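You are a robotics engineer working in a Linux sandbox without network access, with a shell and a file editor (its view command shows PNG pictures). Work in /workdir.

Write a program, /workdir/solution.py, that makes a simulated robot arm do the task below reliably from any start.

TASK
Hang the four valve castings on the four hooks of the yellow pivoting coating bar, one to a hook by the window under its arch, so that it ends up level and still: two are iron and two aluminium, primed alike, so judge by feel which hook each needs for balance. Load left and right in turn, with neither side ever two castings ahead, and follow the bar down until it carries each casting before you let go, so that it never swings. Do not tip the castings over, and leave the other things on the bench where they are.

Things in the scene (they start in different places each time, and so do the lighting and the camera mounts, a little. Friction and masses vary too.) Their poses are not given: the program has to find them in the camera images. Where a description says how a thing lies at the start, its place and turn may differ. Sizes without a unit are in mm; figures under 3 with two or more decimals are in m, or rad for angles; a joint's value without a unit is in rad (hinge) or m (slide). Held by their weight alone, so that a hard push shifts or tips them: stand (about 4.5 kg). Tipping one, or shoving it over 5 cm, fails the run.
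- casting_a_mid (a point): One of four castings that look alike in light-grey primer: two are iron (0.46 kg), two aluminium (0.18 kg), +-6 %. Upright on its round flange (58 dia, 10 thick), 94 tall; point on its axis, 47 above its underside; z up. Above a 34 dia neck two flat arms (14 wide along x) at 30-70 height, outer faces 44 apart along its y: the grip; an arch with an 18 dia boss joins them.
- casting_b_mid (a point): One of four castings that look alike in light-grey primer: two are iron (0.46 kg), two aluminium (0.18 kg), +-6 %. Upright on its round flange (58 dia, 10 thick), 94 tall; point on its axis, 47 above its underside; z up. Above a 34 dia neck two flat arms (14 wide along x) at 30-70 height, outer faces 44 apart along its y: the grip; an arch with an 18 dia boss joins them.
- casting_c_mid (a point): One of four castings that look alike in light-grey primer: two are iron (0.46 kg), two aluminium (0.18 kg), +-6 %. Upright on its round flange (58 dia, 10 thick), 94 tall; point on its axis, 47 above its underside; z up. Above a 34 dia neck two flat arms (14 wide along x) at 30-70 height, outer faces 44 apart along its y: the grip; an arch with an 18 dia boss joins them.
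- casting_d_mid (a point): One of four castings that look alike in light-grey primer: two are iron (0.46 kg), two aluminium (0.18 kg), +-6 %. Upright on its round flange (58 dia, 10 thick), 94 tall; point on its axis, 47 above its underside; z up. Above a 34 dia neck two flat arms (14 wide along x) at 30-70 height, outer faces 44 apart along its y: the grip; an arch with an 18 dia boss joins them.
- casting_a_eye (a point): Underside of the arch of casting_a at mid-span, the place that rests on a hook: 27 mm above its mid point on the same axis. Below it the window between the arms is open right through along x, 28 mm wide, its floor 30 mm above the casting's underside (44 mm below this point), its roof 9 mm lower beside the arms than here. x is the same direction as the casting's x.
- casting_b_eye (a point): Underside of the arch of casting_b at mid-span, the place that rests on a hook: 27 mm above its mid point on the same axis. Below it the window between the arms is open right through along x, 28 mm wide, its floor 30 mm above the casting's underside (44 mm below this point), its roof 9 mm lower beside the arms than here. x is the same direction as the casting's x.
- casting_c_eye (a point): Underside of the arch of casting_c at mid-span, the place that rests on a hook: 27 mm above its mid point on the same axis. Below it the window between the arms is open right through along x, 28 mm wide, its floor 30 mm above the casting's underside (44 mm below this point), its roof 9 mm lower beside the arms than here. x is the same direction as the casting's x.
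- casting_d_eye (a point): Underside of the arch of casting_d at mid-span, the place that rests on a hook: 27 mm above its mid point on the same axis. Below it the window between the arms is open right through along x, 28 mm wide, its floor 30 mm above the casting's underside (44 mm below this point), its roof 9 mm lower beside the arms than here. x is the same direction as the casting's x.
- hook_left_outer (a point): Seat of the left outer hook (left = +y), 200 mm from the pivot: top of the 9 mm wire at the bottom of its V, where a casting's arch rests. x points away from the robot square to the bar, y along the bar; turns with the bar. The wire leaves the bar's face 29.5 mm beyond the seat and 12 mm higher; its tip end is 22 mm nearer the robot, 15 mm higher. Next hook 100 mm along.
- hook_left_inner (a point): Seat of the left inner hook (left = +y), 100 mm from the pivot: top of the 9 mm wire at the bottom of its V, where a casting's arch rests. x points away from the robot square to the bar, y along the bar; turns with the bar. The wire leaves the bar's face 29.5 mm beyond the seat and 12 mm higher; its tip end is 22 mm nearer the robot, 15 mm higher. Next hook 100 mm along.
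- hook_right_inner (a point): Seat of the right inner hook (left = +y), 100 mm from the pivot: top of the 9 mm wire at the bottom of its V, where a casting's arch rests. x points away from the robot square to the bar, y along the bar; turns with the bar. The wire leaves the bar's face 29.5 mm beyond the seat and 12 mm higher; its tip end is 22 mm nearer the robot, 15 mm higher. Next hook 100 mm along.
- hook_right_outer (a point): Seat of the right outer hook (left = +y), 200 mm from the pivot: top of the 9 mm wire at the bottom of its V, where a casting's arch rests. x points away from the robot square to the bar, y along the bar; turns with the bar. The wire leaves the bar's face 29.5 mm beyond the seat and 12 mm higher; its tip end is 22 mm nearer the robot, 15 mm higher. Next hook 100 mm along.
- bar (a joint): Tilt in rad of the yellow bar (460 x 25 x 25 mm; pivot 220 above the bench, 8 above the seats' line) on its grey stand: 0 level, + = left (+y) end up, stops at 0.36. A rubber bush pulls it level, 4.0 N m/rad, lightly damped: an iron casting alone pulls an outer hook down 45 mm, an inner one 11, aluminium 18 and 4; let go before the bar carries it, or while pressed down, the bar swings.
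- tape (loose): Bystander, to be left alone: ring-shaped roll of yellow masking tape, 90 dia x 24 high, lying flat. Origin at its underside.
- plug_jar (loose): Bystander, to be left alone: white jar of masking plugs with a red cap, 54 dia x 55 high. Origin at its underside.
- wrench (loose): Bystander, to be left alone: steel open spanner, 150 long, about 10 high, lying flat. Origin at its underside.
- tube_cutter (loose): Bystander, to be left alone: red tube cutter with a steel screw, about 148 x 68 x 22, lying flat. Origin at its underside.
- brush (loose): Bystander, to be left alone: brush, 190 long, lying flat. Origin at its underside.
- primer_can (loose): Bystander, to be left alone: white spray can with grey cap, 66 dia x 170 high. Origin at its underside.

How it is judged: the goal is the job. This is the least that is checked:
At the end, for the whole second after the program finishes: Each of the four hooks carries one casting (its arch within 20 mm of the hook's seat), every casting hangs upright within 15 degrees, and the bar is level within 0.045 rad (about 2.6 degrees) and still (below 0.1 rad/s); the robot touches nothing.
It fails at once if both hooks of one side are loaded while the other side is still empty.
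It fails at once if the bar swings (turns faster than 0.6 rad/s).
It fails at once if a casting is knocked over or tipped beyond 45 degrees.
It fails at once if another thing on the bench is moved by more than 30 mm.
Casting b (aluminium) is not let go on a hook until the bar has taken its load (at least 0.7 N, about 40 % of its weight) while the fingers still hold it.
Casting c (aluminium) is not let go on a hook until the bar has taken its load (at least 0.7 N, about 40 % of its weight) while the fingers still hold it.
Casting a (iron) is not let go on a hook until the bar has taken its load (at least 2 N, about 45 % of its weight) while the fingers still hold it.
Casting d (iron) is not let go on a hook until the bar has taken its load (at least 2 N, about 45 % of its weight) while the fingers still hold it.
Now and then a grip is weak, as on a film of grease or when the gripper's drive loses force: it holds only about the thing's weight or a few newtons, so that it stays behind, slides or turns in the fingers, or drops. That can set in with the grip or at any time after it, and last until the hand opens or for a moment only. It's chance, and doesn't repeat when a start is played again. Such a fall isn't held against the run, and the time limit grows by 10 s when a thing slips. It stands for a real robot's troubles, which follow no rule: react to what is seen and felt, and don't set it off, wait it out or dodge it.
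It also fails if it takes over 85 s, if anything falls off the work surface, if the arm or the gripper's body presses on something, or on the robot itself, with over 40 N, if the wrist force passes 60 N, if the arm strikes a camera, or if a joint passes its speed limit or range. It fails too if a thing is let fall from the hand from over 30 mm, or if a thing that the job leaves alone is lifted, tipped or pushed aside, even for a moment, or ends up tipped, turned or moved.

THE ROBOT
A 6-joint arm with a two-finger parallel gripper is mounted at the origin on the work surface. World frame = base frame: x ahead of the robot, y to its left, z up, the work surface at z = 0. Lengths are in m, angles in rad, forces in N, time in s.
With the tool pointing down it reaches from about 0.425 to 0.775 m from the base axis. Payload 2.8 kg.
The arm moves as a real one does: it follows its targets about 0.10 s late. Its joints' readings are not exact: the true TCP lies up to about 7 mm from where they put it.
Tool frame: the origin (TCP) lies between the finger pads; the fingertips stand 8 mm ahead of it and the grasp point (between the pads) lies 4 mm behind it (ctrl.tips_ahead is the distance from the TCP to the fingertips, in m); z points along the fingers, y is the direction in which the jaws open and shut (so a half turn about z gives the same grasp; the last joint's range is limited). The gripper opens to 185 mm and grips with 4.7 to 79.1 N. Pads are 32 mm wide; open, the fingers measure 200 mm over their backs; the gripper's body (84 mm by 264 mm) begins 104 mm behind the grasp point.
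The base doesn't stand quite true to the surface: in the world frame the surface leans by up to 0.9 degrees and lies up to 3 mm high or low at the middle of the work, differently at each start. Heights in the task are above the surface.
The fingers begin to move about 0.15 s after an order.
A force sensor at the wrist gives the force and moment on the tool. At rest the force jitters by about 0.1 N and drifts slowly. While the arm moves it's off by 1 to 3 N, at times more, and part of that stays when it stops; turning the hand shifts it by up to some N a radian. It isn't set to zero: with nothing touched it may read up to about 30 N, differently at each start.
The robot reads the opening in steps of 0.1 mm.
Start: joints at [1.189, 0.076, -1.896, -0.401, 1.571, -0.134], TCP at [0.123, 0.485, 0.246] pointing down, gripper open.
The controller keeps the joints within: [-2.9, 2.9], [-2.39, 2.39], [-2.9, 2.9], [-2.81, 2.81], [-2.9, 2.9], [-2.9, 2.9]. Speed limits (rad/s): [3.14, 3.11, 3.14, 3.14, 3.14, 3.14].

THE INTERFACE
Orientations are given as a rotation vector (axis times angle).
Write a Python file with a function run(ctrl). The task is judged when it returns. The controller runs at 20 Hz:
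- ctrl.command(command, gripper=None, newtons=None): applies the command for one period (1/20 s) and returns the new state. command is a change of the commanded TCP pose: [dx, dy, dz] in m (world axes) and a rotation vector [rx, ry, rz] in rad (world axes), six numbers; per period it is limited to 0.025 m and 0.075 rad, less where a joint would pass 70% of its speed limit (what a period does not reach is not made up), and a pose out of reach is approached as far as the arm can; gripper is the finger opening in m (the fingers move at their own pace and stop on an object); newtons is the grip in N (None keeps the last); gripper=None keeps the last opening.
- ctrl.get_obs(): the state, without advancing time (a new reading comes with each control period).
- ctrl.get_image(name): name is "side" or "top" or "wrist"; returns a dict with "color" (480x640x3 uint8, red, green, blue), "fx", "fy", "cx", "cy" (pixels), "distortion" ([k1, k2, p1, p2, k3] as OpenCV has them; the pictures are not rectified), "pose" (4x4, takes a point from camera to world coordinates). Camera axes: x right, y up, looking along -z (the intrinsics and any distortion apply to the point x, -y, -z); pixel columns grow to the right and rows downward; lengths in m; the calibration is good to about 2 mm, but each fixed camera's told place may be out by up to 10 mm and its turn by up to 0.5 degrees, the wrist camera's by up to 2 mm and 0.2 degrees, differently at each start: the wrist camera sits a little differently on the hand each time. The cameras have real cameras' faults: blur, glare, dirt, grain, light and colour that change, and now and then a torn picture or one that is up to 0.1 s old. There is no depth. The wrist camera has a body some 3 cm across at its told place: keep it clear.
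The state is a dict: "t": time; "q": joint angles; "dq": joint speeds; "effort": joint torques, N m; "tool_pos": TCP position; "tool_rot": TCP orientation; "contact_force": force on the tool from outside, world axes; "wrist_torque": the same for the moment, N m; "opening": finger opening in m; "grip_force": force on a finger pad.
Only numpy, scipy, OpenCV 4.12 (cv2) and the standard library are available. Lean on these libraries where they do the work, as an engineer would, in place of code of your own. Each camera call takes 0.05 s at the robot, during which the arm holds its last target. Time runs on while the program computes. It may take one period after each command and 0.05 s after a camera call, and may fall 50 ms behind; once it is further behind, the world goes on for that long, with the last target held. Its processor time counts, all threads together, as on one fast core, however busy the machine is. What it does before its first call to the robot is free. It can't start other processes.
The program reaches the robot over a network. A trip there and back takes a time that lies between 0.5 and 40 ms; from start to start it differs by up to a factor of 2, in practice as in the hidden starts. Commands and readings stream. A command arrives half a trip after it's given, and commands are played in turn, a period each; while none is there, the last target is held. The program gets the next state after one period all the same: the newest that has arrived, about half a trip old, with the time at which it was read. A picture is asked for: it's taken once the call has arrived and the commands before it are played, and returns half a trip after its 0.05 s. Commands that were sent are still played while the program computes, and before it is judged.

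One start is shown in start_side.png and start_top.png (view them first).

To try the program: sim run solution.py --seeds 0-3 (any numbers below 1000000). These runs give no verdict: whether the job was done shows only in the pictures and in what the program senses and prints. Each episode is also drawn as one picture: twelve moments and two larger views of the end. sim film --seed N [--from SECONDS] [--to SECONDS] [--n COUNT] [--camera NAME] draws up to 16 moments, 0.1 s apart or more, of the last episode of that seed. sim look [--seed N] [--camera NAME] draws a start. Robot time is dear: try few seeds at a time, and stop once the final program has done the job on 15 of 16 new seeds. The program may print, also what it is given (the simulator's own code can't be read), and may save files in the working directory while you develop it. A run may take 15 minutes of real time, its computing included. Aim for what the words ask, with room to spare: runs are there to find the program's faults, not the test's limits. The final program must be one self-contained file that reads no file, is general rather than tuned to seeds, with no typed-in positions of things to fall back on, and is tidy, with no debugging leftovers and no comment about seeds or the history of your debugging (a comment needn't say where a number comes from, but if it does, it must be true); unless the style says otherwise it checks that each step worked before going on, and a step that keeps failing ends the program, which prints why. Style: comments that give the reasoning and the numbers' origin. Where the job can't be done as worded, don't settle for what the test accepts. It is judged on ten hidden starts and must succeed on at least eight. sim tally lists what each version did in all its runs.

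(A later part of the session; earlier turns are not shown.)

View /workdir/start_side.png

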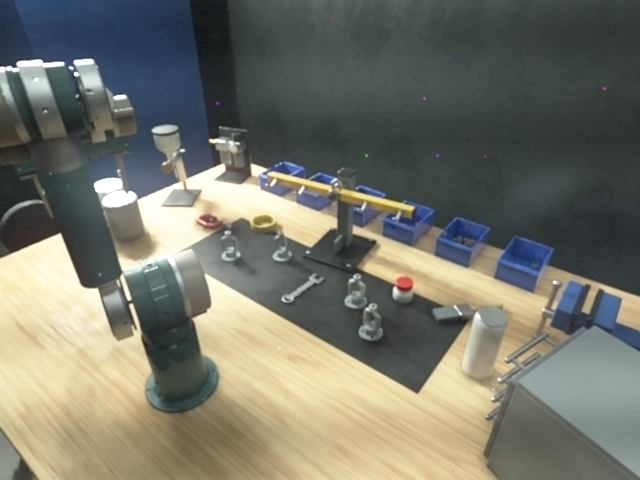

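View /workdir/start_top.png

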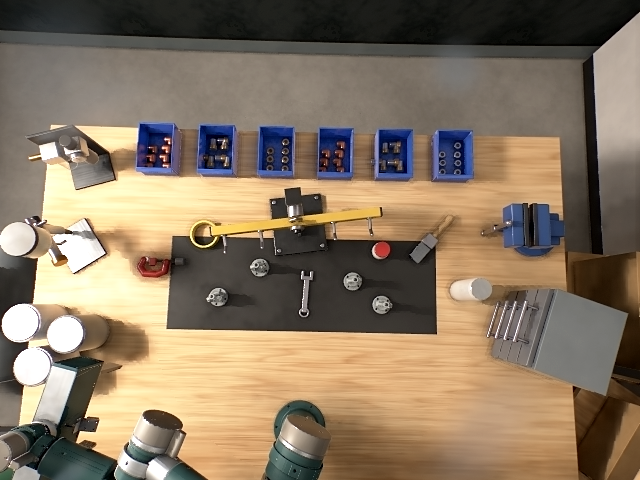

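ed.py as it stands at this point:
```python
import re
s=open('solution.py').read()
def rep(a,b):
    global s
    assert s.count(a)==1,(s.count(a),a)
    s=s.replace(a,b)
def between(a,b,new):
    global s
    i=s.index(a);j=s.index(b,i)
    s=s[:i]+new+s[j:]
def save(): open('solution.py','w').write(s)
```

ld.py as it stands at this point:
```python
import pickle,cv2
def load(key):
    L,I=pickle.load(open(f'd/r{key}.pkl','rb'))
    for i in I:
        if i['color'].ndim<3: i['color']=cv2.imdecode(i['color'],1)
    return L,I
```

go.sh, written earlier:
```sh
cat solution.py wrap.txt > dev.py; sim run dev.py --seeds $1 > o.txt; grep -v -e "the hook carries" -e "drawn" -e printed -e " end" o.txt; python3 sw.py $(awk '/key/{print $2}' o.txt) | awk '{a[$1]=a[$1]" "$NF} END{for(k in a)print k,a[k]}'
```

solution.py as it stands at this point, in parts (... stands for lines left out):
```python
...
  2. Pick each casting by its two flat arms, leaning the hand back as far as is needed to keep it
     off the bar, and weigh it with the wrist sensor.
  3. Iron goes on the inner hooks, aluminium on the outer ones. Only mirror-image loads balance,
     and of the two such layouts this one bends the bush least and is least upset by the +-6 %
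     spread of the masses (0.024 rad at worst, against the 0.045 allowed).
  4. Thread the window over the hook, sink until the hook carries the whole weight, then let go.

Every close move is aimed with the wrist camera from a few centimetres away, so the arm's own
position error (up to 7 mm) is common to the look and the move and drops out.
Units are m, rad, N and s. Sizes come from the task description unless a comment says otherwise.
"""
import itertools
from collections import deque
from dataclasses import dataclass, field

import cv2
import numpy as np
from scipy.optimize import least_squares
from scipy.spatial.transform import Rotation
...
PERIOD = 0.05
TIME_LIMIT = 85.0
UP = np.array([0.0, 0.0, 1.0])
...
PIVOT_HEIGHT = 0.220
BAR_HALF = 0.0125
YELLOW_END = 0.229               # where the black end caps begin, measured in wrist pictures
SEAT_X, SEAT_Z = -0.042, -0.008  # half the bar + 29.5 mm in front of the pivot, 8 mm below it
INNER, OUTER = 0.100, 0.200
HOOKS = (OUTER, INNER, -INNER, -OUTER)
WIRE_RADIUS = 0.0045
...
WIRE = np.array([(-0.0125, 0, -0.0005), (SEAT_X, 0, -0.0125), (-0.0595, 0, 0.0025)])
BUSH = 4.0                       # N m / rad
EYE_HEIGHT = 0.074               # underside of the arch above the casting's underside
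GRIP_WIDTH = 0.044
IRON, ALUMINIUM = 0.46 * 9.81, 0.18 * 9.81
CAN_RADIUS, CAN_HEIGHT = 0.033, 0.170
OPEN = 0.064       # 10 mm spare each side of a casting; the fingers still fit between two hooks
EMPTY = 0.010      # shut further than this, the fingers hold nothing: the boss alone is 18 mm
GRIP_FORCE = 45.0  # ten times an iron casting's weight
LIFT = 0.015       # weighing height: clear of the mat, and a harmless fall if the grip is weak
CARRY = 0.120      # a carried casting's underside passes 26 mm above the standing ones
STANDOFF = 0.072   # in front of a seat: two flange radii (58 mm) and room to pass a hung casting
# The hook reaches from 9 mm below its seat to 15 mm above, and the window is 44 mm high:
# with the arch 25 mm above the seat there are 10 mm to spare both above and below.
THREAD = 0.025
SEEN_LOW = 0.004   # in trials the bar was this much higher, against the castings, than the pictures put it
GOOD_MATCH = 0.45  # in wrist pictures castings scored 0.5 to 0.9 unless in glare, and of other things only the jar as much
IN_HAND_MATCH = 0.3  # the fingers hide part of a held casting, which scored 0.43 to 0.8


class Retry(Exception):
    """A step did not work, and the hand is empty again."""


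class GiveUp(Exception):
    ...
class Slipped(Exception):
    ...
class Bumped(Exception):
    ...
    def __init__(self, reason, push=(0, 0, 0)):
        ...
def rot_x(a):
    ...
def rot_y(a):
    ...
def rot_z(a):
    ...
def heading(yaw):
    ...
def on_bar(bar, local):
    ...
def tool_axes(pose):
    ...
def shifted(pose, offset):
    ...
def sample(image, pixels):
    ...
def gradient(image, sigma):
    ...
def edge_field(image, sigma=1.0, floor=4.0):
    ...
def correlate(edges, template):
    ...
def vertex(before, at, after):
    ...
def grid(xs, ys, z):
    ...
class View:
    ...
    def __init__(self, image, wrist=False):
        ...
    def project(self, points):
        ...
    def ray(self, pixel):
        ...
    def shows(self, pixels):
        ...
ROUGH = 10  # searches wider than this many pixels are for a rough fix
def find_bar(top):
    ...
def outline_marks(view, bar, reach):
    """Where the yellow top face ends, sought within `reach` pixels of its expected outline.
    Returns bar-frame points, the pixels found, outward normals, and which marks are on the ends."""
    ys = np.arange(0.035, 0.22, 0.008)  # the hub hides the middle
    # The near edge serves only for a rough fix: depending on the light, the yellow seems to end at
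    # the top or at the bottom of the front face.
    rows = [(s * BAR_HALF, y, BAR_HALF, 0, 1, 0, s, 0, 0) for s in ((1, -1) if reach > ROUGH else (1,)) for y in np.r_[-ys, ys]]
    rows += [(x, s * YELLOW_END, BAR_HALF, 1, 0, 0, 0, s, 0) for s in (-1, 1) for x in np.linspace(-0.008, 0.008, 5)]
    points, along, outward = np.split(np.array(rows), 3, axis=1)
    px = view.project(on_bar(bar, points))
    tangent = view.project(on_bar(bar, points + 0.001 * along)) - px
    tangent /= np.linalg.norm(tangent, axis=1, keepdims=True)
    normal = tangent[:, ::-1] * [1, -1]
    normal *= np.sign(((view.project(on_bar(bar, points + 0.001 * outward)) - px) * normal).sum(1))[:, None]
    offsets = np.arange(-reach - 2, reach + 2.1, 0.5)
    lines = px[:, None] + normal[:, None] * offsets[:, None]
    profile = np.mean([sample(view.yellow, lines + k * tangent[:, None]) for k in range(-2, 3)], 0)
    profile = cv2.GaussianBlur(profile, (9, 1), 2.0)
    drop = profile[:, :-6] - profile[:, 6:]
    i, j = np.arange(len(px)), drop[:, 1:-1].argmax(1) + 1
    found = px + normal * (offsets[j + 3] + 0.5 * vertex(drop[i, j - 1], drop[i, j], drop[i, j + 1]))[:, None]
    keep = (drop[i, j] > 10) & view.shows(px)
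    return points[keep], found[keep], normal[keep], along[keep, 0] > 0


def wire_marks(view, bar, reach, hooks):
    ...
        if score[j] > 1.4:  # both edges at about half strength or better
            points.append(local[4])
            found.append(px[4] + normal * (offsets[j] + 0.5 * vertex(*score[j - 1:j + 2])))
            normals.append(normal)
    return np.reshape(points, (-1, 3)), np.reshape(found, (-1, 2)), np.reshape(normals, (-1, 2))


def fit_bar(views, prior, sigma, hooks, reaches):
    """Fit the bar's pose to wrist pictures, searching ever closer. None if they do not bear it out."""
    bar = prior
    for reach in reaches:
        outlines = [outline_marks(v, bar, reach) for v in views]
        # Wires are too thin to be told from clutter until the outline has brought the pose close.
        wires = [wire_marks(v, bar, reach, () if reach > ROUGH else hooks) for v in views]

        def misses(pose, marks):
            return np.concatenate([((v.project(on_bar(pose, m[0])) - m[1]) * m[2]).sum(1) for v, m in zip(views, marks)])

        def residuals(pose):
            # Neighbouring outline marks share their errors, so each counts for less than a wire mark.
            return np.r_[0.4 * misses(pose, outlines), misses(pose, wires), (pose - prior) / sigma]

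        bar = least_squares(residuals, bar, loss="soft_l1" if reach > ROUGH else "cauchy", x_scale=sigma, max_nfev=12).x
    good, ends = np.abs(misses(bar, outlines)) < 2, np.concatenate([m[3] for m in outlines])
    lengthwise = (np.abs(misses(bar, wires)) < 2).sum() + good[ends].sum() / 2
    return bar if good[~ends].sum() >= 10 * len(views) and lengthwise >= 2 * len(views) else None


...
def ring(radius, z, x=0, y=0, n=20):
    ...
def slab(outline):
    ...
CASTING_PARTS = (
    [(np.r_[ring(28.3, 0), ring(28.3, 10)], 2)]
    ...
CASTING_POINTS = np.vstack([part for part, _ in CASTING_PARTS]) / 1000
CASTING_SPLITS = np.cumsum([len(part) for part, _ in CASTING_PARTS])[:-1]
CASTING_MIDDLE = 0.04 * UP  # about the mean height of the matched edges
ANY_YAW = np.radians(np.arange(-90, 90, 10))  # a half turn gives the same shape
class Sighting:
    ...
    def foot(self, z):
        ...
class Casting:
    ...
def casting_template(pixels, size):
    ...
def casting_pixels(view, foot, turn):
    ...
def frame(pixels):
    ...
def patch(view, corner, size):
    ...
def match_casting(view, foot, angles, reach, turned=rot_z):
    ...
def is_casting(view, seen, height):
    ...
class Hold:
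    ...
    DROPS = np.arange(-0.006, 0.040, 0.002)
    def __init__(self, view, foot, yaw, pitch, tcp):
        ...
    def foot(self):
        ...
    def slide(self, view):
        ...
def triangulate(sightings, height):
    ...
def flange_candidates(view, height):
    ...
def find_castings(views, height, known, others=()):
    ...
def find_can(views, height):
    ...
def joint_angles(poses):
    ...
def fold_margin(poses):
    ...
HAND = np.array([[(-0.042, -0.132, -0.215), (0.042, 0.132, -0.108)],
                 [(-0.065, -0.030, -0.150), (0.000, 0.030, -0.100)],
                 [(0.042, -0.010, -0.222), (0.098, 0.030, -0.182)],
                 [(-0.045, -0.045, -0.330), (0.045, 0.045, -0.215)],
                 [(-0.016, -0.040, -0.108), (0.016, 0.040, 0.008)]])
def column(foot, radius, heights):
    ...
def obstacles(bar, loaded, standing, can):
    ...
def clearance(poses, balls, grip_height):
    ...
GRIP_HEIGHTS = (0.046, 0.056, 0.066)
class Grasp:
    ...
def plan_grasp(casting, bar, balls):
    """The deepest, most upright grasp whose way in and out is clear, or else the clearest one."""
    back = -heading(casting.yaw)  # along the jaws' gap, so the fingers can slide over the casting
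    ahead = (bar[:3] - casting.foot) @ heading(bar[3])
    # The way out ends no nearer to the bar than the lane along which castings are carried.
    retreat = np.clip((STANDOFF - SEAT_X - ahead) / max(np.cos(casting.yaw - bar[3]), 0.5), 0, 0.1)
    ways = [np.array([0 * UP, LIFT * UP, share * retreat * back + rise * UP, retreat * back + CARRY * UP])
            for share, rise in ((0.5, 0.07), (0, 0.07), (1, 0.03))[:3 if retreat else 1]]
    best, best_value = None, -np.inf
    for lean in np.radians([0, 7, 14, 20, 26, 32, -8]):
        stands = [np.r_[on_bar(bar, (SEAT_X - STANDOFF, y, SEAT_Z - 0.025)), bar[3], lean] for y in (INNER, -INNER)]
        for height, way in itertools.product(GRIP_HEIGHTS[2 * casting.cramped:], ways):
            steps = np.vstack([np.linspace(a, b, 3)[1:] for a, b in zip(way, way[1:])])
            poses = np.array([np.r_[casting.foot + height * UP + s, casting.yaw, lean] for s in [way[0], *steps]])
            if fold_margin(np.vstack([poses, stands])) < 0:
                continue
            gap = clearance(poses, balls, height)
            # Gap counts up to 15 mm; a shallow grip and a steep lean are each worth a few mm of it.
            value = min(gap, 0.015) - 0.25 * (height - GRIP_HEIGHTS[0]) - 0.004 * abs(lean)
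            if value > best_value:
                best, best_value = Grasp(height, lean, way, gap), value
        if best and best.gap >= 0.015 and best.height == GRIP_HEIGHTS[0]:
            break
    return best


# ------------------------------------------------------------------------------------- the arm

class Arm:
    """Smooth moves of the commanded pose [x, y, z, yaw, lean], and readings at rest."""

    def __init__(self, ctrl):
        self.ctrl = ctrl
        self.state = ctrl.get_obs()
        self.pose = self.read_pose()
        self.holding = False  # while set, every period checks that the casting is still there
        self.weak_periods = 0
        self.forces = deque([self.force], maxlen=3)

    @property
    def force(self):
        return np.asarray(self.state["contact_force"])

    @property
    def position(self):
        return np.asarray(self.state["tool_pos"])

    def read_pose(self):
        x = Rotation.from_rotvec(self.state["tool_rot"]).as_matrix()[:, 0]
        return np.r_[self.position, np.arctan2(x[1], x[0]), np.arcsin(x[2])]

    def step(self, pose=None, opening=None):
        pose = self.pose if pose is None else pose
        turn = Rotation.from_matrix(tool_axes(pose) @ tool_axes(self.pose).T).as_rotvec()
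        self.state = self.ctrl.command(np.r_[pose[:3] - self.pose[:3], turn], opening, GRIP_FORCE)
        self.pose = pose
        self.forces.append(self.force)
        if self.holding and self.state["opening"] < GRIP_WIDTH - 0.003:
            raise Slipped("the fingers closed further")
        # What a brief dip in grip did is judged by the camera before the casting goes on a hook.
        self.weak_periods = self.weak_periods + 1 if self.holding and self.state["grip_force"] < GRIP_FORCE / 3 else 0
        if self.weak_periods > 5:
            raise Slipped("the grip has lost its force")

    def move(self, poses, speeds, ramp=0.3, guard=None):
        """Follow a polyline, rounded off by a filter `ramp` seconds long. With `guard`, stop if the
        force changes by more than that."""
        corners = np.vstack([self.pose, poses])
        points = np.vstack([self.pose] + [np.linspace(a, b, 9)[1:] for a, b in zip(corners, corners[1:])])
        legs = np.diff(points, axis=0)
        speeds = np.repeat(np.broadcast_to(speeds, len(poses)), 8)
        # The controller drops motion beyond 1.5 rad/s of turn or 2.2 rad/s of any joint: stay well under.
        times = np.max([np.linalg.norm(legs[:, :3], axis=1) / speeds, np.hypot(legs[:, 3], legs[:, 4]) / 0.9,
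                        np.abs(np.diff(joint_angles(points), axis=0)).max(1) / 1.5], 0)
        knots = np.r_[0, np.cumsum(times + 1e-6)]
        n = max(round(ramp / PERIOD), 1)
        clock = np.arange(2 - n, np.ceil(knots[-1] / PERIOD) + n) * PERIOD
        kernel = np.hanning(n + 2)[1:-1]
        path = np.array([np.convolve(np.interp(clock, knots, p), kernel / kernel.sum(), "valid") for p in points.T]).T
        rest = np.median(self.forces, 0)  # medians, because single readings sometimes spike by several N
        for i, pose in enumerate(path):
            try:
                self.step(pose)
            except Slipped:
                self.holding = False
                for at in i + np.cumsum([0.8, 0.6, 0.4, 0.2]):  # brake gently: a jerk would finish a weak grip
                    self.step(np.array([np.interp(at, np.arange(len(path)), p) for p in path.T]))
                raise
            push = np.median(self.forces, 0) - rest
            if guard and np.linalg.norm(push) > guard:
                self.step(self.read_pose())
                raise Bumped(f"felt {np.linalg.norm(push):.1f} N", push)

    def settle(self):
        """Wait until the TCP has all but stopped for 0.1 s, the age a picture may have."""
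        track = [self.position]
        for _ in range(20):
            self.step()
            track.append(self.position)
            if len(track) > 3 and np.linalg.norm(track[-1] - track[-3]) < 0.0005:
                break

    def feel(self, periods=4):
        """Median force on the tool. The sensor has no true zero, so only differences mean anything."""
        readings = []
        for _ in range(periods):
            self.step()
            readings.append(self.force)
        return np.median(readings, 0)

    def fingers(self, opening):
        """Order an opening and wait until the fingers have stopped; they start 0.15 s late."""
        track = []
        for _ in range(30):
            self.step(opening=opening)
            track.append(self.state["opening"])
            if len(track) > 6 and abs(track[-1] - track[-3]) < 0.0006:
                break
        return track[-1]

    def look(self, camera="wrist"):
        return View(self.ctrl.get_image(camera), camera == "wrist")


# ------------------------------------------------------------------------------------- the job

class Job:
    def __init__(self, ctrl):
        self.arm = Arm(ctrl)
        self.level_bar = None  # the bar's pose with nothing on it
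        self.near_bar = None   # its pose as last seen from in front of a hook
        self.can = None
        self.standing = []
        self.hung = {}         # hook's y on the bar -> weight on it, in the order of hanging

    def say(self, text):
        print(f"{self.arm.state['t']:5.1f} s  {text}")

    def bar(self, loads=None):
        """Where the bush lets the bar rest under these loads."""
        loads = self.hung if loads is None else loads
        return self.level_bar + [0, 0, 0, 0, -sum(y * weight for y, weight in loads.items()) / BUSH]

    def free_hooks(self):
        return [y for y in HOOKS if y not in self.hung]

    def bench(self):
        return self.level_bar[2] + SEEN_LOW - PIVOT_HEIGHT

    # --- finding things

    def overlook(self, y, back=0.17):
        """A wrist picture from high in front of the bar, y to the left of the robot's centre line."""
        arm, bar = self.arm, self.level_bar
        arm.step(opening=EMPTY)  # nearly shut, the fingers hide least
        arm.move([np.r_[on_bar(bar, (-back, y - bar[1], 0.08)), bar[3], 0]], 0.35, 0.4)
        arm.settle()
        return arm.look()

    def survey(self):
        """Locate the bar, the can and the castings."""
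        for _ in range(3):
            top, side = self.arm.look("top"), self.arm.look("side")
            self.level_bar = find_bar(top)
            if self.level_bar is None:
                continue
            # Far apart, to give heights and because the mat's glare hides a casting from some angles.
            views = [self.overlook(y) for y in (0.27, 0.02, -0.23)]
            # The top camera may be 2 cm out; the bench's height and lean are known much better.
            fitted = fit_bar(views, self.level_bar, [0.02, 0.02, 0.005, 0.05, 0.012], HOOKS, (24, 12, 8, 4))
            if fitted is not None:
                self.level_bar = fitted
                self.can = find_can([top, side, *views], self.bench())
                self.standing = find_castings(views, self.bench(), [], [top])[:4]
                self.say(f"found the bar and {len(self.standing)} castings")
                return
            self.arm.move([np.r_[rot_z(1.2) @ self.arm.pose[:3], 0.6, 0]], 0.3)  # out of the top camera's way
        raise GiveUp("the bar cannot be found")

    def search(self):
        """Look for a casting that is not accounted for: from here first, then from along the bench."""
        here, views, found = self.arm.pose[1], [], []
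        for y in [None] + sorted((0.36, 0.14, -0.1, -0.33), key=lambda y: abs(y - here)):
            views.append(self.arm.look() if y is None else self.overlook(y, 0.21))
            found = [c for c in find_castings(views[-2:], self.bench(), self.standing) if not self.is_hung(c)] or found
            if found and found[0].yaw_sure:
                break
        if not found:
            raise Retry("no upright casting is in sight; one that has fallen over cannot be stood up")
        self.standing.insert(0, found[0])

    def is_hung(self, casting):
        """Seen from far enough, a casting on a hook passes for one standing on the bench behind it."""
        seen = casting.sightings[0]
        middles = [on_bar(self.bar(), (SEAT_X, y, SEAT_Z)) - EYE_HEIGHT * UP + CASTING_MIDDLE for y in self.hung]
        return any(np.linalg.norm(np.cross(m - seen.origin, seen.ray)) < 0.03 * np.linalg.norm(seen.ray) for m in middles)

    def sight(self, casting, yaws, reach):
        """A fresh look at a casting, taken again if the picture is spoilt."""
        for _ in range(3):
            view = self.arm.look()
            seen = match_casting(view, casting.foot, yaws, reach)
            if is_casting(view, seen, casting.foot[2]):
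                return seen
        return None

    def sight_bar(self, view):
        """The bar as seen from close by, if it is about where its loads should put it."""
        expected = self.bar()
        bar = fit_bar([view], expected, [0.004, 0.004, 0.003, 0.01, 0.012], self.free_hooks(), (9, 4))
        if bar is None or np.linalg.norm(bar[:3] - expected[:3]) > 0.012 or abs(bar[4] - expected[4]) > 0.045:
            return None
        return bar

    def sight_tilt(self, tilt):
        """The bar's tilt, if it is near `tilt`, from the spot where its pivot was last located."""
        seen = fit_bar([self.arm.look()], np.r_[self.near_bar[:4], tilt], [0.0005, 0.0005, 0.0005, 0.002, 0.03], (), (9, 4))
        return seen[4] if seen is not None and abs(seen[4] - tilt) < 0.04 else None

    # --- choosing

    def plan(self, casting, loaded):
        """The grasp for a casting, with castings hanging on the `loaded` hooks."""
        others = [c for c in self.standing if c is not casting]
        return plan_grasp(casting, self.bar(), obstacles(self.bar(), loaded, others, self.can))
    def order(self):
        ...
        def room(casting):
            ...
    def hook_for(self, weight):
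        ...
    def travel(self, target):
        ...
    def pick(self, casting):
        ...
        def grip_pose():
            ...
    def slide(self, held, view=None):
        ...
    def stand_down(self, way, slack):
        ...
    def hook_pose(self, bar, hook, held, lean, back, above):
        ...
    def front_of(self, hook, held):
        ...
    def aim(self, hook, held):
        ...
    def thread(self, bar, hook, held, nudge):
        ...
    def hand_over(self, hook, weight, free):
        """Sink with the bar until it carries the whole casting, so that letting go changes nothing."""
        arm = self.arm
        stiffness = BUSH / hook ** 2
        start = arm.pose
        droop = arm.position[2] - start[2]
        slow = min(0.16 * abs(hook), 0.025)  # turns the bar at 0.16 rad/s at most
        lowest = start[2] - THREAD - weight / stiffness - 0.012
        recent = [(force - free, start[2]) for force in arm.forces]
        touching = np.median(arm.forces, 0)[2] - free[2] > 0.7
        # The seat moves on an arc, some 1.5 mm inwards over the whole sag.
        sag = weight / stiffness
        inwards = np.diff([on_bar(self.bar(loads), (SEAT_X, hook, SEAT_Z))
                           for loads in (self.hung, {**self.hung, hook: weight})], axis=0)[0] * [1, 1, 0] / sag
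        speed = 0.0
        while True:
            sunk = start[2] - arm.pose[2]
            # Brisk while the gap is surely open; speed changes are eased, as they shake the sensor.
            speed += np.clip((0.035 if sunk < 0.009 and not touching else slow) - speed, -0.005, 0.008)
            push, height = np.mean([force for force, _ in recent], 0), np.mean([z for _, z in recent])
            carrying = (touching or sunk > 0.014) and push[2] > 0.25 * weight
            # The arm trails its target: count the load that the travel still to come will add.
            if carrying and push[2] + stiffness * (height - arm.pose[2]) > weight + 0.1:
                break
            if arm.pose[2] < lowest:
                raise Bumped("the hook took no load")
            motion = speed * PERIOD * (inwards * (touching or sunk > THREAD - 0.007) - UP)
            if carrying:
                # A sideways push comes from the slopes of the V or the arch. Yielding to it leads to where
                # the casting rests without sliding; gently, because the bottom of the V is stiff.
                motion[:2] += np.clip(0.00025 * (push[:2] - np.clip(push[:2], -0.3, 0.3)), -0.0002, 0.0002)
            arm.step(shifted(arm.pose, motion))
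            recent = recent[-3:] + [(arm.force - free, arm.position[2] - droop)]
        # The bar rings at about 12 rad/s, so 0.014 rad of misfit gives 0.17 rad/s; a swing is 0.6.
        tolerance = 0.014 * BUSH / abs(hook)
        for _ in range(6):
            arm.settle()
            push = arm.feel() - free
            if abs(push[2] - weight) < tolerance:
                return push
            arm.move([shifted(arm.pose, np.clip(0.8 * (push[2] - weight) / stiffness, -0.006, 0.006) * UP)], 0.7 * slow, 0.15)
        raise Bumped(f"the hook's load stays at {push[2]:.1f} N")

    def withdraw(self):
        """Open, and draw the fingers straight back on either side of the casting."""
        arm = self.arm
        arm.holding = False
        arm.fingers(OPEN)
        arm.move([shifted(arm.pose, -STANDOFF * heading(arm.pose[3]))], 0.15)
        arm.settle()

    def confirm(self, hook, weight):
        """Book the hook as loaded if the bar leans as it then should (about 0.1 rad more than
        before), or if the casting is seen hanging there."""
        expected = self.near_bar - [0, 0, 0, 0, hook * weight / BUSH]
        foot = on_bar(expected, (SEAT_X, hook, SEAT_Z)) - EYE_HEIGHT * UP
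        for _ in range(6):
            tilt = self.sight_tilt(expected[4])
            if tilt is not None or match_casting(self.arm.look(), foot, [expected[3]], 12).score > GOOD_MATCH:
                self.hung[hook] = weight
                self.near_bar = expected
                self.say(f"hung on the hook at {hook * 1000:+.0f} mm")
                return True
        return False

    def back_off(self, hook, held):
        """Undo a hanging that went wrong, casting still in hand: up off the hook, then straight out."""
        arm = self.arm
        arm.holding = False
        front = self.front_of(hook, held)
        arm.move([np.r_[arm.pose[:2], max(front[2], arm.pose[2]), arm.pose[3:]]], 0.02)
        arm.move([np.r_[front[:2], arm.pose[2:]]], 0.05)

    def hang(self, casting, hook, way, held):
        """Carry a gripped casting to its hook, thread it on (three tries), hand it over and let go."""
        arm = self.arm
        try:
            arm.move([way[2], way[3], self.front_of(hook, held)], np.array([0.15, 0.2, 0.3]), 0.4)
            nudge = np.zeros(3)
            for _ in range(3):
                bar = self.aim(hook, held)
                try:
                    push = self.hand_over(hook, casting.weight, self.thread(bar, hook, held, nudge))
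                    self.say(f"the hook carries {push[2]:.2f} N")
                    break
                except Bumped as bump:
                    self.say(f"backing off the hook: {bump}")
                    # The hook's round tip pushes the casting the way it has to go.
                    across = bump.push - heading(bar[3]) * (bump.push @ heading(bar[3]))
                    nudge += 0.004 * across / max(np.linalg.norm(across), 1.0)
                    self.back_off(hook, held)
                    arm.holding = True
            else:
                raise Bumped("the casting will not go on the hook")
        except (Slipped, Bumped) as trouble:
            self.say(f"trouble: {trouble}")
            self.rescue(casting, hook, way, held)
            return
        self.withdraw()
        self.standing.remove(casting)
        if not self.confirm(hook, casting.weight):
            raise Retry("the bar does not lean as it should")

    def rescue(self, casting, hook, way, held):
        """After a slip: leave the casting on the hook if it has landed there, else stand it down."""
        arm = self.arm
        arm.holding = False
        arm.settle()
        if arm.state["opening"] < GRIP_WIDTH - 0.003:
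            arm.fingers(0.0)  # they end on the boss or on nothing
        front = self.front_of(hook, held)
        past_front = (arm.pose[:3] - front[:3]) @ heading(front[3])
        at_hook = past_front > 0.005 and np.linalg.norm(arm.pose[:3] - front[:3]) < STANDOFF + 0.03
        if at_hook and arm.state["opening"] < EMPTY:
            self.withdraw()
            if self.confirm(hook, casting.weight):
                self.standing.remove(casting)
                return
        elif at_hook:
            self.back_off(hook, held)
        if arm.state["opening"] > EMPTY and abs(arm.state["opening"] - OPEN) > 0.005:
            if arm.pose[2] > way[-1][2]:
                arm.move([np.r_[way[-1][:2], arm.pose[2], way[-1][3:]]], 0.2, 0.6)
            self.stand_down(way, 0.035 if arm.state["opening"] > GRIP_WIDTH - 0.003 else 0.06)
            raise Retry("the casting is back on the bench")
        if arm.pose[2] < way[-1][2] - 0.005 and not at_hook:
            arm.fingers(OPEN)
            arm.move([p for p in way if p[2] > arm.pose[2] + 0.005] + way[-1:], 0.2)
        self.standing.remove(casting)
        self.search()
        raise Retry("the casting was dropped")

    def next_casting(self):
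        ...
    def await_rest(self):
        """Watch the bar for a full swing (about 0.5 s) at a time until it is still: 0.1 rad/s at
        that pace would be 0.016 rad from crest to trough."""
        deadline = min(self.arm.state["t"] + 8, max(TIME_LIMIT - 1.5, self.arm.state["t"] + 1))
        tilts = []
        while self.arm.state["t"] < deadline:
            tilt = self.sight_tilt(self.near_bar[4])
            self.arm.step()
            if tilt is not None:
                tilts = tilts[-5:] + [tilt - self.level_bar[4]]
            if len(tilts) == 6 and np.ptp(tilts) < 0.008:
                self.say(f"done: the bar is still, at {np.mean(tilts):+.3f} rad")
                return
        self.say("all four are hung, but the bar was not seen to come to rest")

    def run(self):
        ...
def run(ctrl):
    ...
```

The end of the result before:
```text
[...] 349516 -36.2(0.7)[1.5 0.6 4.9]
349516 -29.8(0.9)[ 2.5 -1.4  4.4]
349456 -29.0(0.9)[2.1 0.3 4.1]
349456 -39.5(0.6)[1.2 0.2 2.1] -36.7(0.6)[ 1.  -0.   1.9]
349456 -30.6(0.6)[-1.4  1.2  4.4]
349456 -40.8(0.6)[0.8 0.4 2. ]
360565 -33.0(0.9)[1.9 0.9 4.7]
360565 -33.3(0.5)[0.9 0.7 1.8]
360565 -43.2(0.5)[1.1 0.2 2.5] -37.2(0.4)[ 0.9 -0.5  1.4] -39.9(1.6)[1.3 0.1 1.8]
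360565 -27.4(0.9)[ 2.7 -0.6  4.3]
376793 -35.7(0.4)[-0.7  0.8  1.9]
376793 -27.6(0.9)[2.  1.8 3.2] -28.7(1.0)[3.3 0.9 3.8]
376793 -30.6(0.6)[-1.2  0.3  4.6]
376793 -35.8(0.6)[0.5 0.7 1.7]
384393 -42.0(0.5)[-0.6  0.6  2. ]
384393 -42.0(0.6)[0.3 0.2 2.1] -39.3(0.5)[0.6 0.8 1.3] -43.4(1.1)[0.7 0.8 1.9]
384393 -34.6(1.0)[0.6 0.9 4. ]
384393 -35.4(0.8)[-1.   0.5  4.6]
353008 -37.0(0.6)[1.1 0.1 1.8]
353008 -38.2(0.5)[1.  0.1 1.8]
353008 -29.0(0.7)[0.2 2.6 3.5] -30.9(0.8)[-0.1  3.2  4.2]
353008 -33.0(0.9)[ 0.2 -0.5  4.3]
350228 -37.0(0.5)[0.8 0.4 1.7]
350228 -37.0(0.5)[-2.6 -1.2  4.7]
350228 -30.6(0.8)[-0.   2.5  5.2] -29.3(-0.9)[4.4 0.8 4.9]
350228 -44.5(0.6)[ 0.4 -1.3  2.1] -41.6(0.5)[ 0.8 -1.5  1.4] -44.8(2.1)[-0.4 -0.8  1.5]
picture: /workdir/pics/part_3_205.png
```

```bash
cd /workdir; cat > e10.py <<'E'
import ed
from ed import rep,between,save
between("        # The bar rings at about 12","        raise Bumped(f\"the hook's load stays",'''        # The bar rings at about 12 rad/s, so a misfit of 0.015 to 0.025 rad gives 0.2 to 0.3 rad/s, where
        # a swing is 0.6. The load reads some 0.4 N differently going up and going down; to avoid hunting,
        # each trim takes out only half the error and the allowance grows.
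        for misfit in np.linspace(0.015, 0.025, 6):
            arm.settle()
            push = arm.feel() - free
            if abs(push[2] - weight) < misfit * BUSH / abs(hook):
                return push
            trim = np.clip(0.5 * (push[2] - weight) / stiffness, -0.006, 0.006)
            arm.move([shifted(arm.pose, trim * UP)], 0.7 * slow, 0.15)
''')
rep('''GOOD_MATCH = 0.45  # in wrist pictures castings scored 0.5 to 0.9 unless in glare, and of other things only the jar as much
IN_HAND_MATCH = 0.3  # the fingers hide part of a held casting, which scored 0.43 to 0.8
''','''# Match scores in trials: a casting 0.5 to 0.9 unless in glare, other things less (except the jar,
# see is_casting); a held casting, partly hidden by the fingers, 0.43 to 0.8.
GOOD_MATCH, IN_HAND_MATCH = 0.45, 0.3
''')
rep('''    rows = [(s * BAR_HALF, y, BAR_HALF, 0, 1, 0, s, 0, 0) for s in ((1, -1) if reach > ROUGH else (1,)) for y in np.r_[-ys, ys]]''',
'''    sides = (1, -1) if reach > ROUGH else (1,)
    rows = [(s * BAR_HALF, y, BAR_HALF, 0, 1, 0, s, 0, 0) for s in sides for y in np.r_[-ys, ys]]''')
rep("from a few centimetres away","from close to its goal")
rep("is common to the look and the move and drops out.","is common to the look and the move and largely drops out.")
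save()
E
python3 e10.py; sim run solution.py --seeds 300-315 > final.txt; grep -v -e drawn -e printed -e lifted -e carries -e "hung on" final.txt; awk '/^seed.*ran|stopped at/{printf "\n%s ",$2} /lifted/{printf "%s ",$4} /carries/{printf "[%s]",$6} /hung on/{printf "%s | ",$8}' final.txt
```

```text
seed 300: ran (58.63 s, 0.89 s of it while the program computed)
  peaks (forces smoothed over 0.04 s; joint_speed as a share of its limit): {'wrist_N': 6.47, 'joint_speed': 0.51}
      5.4 s  found the bar and 4 castings
     13.4 s  the casting has slid 13 mm
     57.3 s  done: the bar is still, at +0.004 rad
seed 301: ran (60.73 s, 0.88 s of it while the program computed)
  peaks (forces smoothed over 0.04 s; joint_speed as a share of its limit): {'wrist_N': 6.21, 'joint_speed': 0.5}
      4.8 s  found the bar and 4 castings
     59.4 s  done: the bar is still, at +0.001 rad
seed 302: ran (59.42 s, 1.0 s of it while the program computed)
  peaks (forces smoothed over 0.04 s; joint_speed as a share of its limit): {'wrist_N': 6.16, 'joint_speed': 0.4}
      5.3 s  found the bar and 4 castings
     58.1 s  done: the bar is still, at +0.001 rad
seed 303: ran (64.01 s, 0.87 s of it while the program computed)
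  peaks (forces smoothed over 0.04 s; joint_speed as a share of its limit): {'wrist_N': 5.85, 'joint_speed': 0.48}
      5.3 s  found the bar and 4 castings
     49.8 s  again: the casting did not come up properly: it stayed behind
     62.7 s  done: the bar is still, at -0.004 rad
seed 304: ran (61.12 s, 1.74 s of it while the program computed)
  peaks (forces smoothed over 0.04 s; joint_speed as a share of its limit): {'wrist_N': 6.28, 'joint_speed': 0.48}
      5.4 s  found the bar and 3 castings
     59.8 s  done: the bar is still, at +0.007 rad
seed 305: ran (65.13 s, 0.87 s of it while the program computed)
  peaks (forces smoothed over 0.04 s; joint_speed as a share of its limit): {'wrist_N': 6.12, 'joint_speed': 0.44}
      5.0 s  found the bar and 4 castings
     39.6 s  again: this side needs the other metal
     63.8 s  done: the bar is still, at -0.001 rad
seed 306: ran (59.38 s, 0.8 s of it while the program computed)
  peaks (forces smoothed over 0.04 s; joint_speed as a share of its limit): {'wrist_N': 6.32, 'joint_speed': 0.5}
      4.9 s  found the bar and 4 castings
     58.1 s  done: the bar is still, at -0.002 rad
seed 307: ran (73.51 s, 0.81 s of it while the program computed)
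  peaks (forces smoothed over 0.04 s; joint_speed as a share of its limit): {'wrist_N': 6.38, 'joint_speed': 0.47}
      5.5 s  found the bar and 4 castings
     13.1 s  the casting has slid 4 mm
     13.1 s  trouble: it has slid too far, or is sliding still
     20.7 s  again: the casting is back on the bench
     72.2 s  done: the bar is still, at +0.008 rad
seed 308: ran (63.75 s, 0.79 s of it while the program computed)
  peaks (forces smoothed over 0.04 s; joint_speed as a share of its limit): {'wrist_N': 6.11, 'joint_speed': 0.41}
      5.3 s  found the bar and 4 castings
     37.4 s  again: this side needs the other metal
     62.4 s  done: the bar is still, at -0.000 rad
seed 309: ran (63.97 s, 0.93 s of it while the program computed)
  peaks (forces smoothed over 0.04 s; joint_speed as a share of its limit): {'wrist_N': 6.24, 'joint_speed': 0.48}
      5.1 s  found the bar and 4 castings
     37.3 s  again: this side needs the other metal
     62.6 s  done: the bar is still, at +0.001 rad
seed 310: ran (74.13 s, 0.83 s of it while the program computed)
  peaks (forces smoothed over 0.04 s; joint_speed as a share of its limit): {'wrist_N': 5.9, 'joint_speed': 0.48}
      5.2 s  found the bar and 4 castings
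     37.7 s  again: this side needs the other metal
     60.0 s  again: the casting did not come up properly: the grip has lost its force
     72.8 s  done: the bar is still, at +0.002 rad
seed 311: ran (62.83 s, 0.78 s of it while the program computed)
  peaks (forces smoothed over 0.04 s; joint_speed as a share of its limit): {'wrist_N': 7.16, 'joint_speed': 0.44}
      5.3 s  found the bar and 4 castings
     48.7 s  again: the casting did not come up properly: the grip has lost its force
     61.5 s  done: the bar is still, at -0.006 rad
seed 312: ran (72.09 s, 0.83 s of it while the program computed)
  peaks (forces smoothed over 0.04 s; joint_speed as a share of its limit): {'wrist_N': 6.09, 'joint_speed': 0.48}
      5.4 s  found the bar and 4 castings
     12.8 s  again: the casting did not come up properly: the grip has lost its force
     45.5 s  again: this side needs the other metal
     70.8 s  done: the bar is still, at +0.003 rad
seed 313: ran (63.81 s, 0.71 s of it while the program computed)
  peaks (forces smoothed over 0.04 s; joint_speed as a share of its limit): {'wrist_N': 5.83, 'joint_speed': 0.36}
      5.1 s  found the bar and 4 castings
     38.1 s  again: the casting did not come up properly: the grip has lost its force
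     62.5 s  done: the bar is still, at -0.003 rad
seed 314: stopped at 95.01 s: out of time (95.01 s, 0.88 s of it while the program computed)
  peaks (forces smoothed over 0.04 s; joint_speed as a share of its limit): {'wrist_N': 24.96, 'joint_speed': 0.47}
      5.6 s  found the bar and 4 castings
     19.0 s  again: the bar does not lean as it should
     52.1 s  the casting has slid 6 mm
     54.9 s  trouble: the bar is not seen where it should be
     63.7 s  again: the casting is back on the bench
     73.1 s  trouble: the bar is not seen where it should be
     82.1 s  again: the casting is back on the bench
     91.5 s  trouble: the bar is not seen where it should be
seed 315: ran (70.43 s, 0.9 s of it while the program computed)
  peaks (forces smoothed over 0.04 s; joint_speed as a share of its limit): {'wrist_N': 6.12, 'joint_speed': 0.43}
      5.2 s  found the bar and 4 castings
     24.8 s  the casting has slid 3 mm
     37.7 s  again: this side needs the other metal
     44.3 s  again: the casting did not come up properly: it stayed behind
     69.1 s  done: the bar is still, at +0.002 rad
16 run

300: 4.54 [4.17]+100 | 1.94 [1.95]-200 | 1.54 [1.55]+200 | 4.66 [4.44]-100 | 
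301: 1.83 [1.95]-200 | 5.17 [4.33]+100 | 4.62 [4.70]-100 | 1.96 [1.89]+200 | 
302: 4.25 [4.90]+100 | 1.85 [2.06]-200 | 2.43 [1.57]+200 | 4.67 [4.65]-100 | 
303: 4.29 [4.81]+100 | 1.54 [1.62]-200 | 1.93 [1.50]+200 | 4.01 [4.48]-100 | 
304: 2.00 [1.81]-200 | 4.74 [4.95]+100 | 4.58 [4.32]-100 | 1.74 [1.62]+200 | 
305: 4.61 [4.74]+100 | 2.34 [1.61]-200 | 4.32 2.27 [1.90]+200 | 4.86 [4.36]-100 | 
306: 5.02 [3.87]+100 | 1.64 [1.61]-200 | 1.80 [1.90]+200 | 5.19 [4.32]-100 | 
307: 1.85 1.80 [1.82]+200 | 4.65 [4.56]-100 | 4.45 [4.61]+100 | 2.11 [1.41]-200 | 
308: 1.94 [1.82]+200 | 4.44 [4.18]-100 | 1.79 4.81 [4.17]+100 | 2.17 [1.93]-200 | 
309: 1.59 [2.02]-200 | 4.80 [4.59]+100 | 2.30 4.62 [4.23]-100 | 1.83 [2.04]+200 | 
310: 4.31 [5.17]-100 | 1.80 [2.06]+200 | 4.51 2.29 [1.35]-200 | 4.57 [4.27]+100 | 
311: 2.02 [1.54]+200 | 2.12 [1.89]-200 | 5.12 [4.84]+100 | 4.23 [4.23]-100 | 
312: 1.79 [1.81]+200 | 4.83 [4.66]-100 | 1.94 4.71 [4.36]+100 | 1.82 [1.69]-200 | 
313: 4.96 [4.97]+100 | 1.84 [2.02]-200 | 1.84 [1.91]+200 | 4.88 [3.96]-100 | 
314: 5.08 [4.85]5.09 [4.27]-100 | 2.05 [1.48]+200 | 1.90 2.23 1.54 
315: 2.20 [1.98]-200 | 4.08 [4.88]+100 | 1.95 4.70 [4.41]-100 | 2.14 [1.56]+200 |
```

```bash
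cd /workdir; cp solution.py sol_v1.py; cp $(ls -t pics/film_*_314.png | head -1) m2.png; sim film --seed 314 --from 12.5 --to 19 --n 8 --camera wrist; cp $(ls -t pics/part_*_314.png | head -1) m.png; sed -n '/^seed 314/,/^seed 315/p' final.txt | head -14
```

View /workdir/m.png

View /workdir/m2.png

```text
picture: /workdir/pics/part_4_314.png
seed 314: stopped at 95.01 s: out of time (95.01 s, 0.88 s of it while the program computed)
  peaks (forces smoothed over 0.04 s; joint_speed as a share of its limit): {'wrist_N': 24.96, 'joint_speed': 0.47}
  printed:
      5.6 s  found the bar and 4 castings
     10.7 s  lifted 5.08 N: iron
     17.5 s  the hook carries 4.85 N
     19.0 s  again: the bar does not lean as it should
     24.4 s  lifted 5.09 N: iron
     30.1 s  the hook carries 4.27 N
     31.6 s  hung on the hook at -100 mm
     35.8 s  lifted 2.05 N: aluminium
     43.3 s  the hook carries 1.48 N
     44.8 s  hung on the hook at +200 mm
     49.0 s  lifted 1.90 N: aluminium
```

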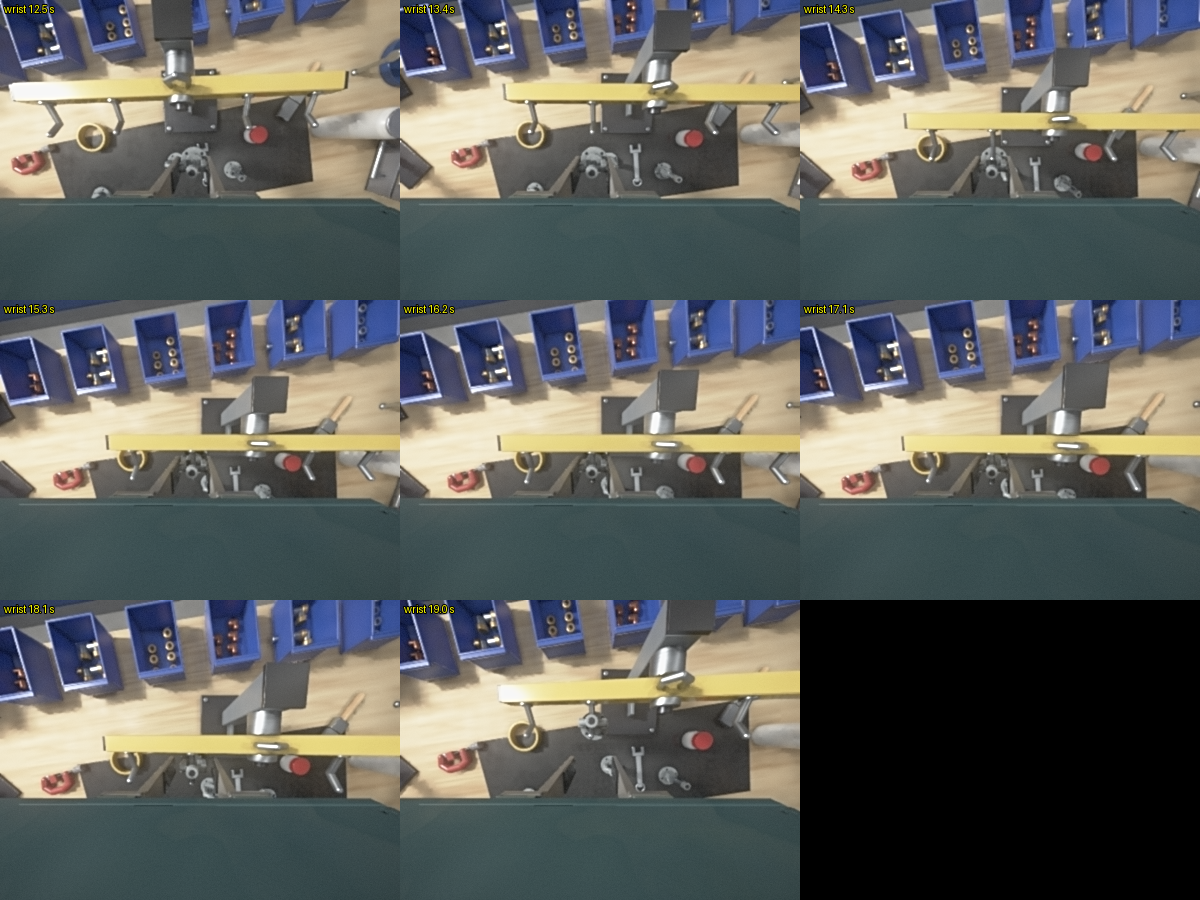

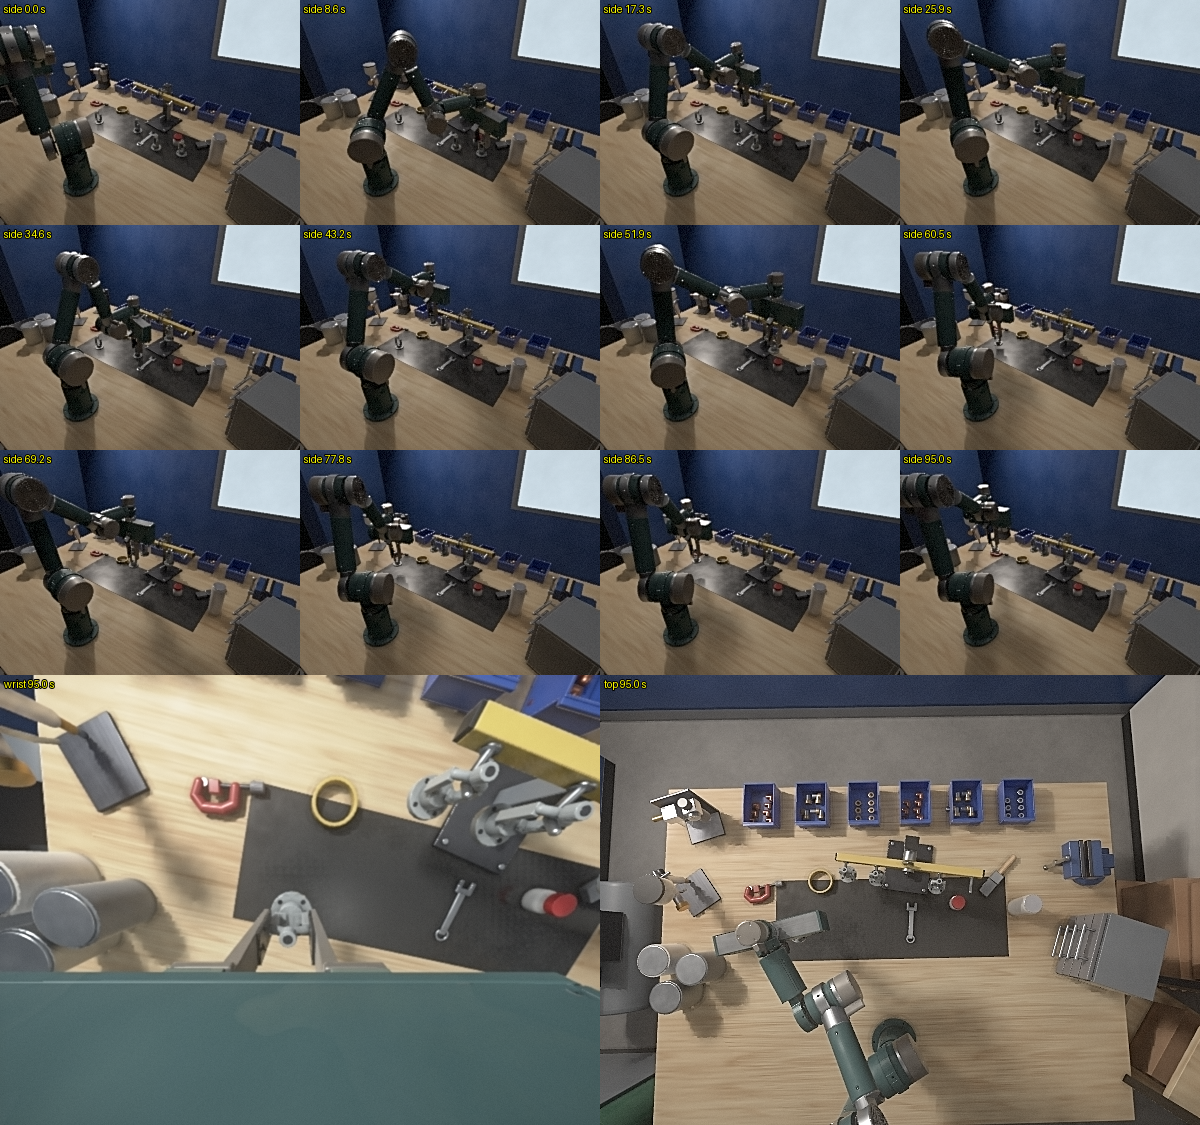

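```bash
cd /workdir; cat > e11.py <<'E'
import ed
from ed import rep,between,save
rep("def fit_bar(views, prior, sigma, hooks, reaches):","def fit_bar(views, prior, sigma, hooks, reaches, pinned=False):")
rep('''None if they do not bear it out."""''','''None if they do not bear it out.
    Unless the pivot is `pinned` by the prior, that takes ends or wires to fix the bar lengthwise."""''')
rep("and lengthwise >= 2 * len(views) else","and (pinned or lengthwise >= 2 * len(views)) else")
between("    def sight_tilt(","    # --- choosing",'''    def sight_tilt(self, view, tilt, hooks=()):
        """The bar's tilt, if it is near `tilt`, from the spot where its pivot was last located."""
        seen = fit_bar([view], np.r_[self.near_bar[:4], tilt], [0.0005, 0.0005, 0.0005, 0.002, 0.05], hooks, (9, 9, 4), True)
        return seen[4] if seen is not None and abs(seen[4] - tilt) < 0.04 else None

''')
between("    def confirm(","    def back_off",'''    def confirm(self, hook, weight, felt):
        """Book the hook as loaded if the casting is seen on it or the bar leans as it then should, some
        0.1 rad more than before. If the hook was `felt` to take the weight, pictures that show nothing
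        either way do not overrule that."""
        expected = self.near_bar - [0, 0, 0, 0, hook * weight / BUSH]
        foot = on_bar(expected, (SEAT_X, hook, SEAT_Z)) - EYE_HEIGHT * UP
        others = [y for y in self.free_hooks() if y != hook]
        seen_empty = 0
        for _ in range(6):
            view = self.arm.look()
            leaning = self.sight_tilt(view, expected[4], others) is not None
            unmoved = self.sight_tilt(view, self.near_bar[4], others) is not None
            if leaning and not unmoved or match_casting(view, foot, [expected[3]], 12).score > GOOD_MATCH:
                break
            seen_empty += unmoved and not leaning
        else:
            if not felt or seen_empty > 3:
                return False
        self.hung[hook] = weight
        self.near_bar = expected
        self.say(f"hung on the hook at {hook * 1000:+.0f} mm")
        return True

''')
rep("if not self.confirm(hook, casting.weight):","if not self.confirm(hook, casting.weight, felt=True):")
rep("if self.confirm(hook, casting.weight):","if self.confirm(hook, casting.weight, felt=False):")
rep('raise Retry("the bar does not lean as it should")','raise Retry("the casting did not stay on the hook")')
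rep("self.sight_tilt(self.near_bar[4])","self.sight_tilt(self.arm.look(), self.near_bar[4])")
save()
E
python3 e11.py; sed -i "s/(out-a\[0\])/(out-a[1])/" wrap.txt; sh go.sh 314 | grep -v lifted; cat > t17.py <<'E'
from solution import *
import ld,glob
for f in glob.glob('d/r3*.pkl'):
  key=f[3:-4]
  if key in('359674','333521'):continue
  L,I=ld.load(key);o=[]
  lb=fit_bar([View(i,1) for i in I[2:5]],find_bar(View(I[0])),[0.02, 0.02, 0.005, 0.05, 0.012], HOOKS, (24, 12, 8, 4))
  for k,i in enumerate(I):
    if i['tag']=='aim':a=i
    if i['tag'] in('confirm','sight_tilt') and I[k-1]['tag']=='swing':
        J=Job.__new__(Job);J.level_bar=lb;J.hung=a['hung'];J.near_bar=J.sight_bar(View(a,1))
        hk=min(HOOKS,key=lambda y:abs(on_bar(lb,(-.1,y,0))[1]-a['obs']['tool_pos'][1]));e=J.near_bar-[0,0,0,0,hk*(IRON if abs(hk)<.15 else ALUMINIUM)/4]
        ot=[y for y in J.free_hooks() if y!=hk];s=''
        for im in (i,a):
            v=View(im,1);s+=''.join('-' if J.sight_tilt(v,t,ot) is None else c for t,c in((e[4],'L'),(J.near_bar[4],'U')))+'%.2f '%match_casting(v,on_bar(e,(SEAT_X,hk,SEAT_Z))-EYE_HEIGHT*UP,[e[3]],12).score
        o.append(s)
  print(key,' | '.join(o))
E
python3 t17.py
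```

```text
seed 314: ran (61.25 s, 1.32 s of it while the program computed)
  peaks (forces smoothed over 0.04 s; joint_speed as a share of its limit): {'wrist_N': 6.15, 'joint_speed': 0.47}
      5.6 s  found the bar and 4 castings
          [ 0.588 -0.06   0.217 -0.16   0.011] can [ 0.467 -0.46   0.001] [([449, 19, 2], -22, [0.93, 0.88, 0.65]), ([385, -158, 2], -33, [0.88, 0.87, 0.84]), ([421, -297, 1], -17, [0.87, 0.85]), ([387, 293, 5], 13, [0.73, 0.59, 0.55])]
         push [-2.91 -1.26  4.8 ] gap 19.4 moved [  0.9  -1.4 -31.4]
         tilt -2
         tilt None
     19.3 s  hung on the hook at +100 mm
         push [-1.05  0.01  4.75] gap 18.7 moved [  0.4  -0.8 -30.6]
         tilt -7
         tilt None
     32.0 s  hung on the hook at -100 mm
         push [ 1.37 -0.2   2.09] gap 18.0 moved [  0.3  -1.3 -38.9]
         tilt 7
         tilt None
     44.8 s  hung on the hook at +200 mm
         push [0.38 0.13 1.57] gap 14.9 moved [  0.2   0.1 -30.5]
         tilt -6
         tilt None
     58.9 s  hung on the hook at -200 mm
     59.7 s  done: the bar is still, at -0.006 rad
    key 373019
1 run
373019  0.70 0.03 0.04 0.11
344975 L-0.67 -U0.09  | L-0.65 -U0.10  | L-0.64 -U0.13  | L-0.71 -U0.15 
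349456 L-0.44 -U0.13  | L-0.47 -U0.06  | L-0.64 -U0.15  | L-0.27 -U0.13 
360565 L-0.52 -U0.14  | L-0.32 -U0.16  | L-0.33 -U0.14  | L-0.71 -U0.13 
380311 L-0.38 -U0.10  | L-0.29 -U0.16  | L-0.65 -U0.16  | L-0.60 -U0.08 
388152 L-0.46 -U0.08  | L-0.37 -U0.12  | L-0.52 -U0.09  | L-0.51 -U0.13 
349275 L-0.40 -U0.13  | L-0.50 -U0.10  | L-0.71 -U0.16  | L-0.69 -U0.16 
348380 L-0.22 -U0.16  | L-0.70 -U0.14  | L-0.52 -U0.09  | L-0.68 -U0.10 
350228 L-0.30 -U0.16  | L-0.24 -U0.21  | L-0.71 -U0.08  | L-0.40 -U0.16 
353008 L-0.19 -U0.17  | L-0.08 -U0.18  | L-0.45 -U0.20  | LU0.38 -U0.15 
376793 L-0.26 -U0.15  | L-0.49 -U0.13  | L-0.52 -U0.16  | L-0.65 -U0.10 
373019 L-0.41 -U0.15  | L-0.59 -U0.08  | L-0.44 -U0.12  | L-0.53 -U0.09 
349516 L-0.56 -U0.08  | L-0.52 -U0.10  | L-0.75 -U0.11  | L-0.66 -U0.10 
384393 L-0.30 -U0.14  | L-0.35 -U0.14  | L-0.51 -U0.15  | L-0.55 -U0.14
```

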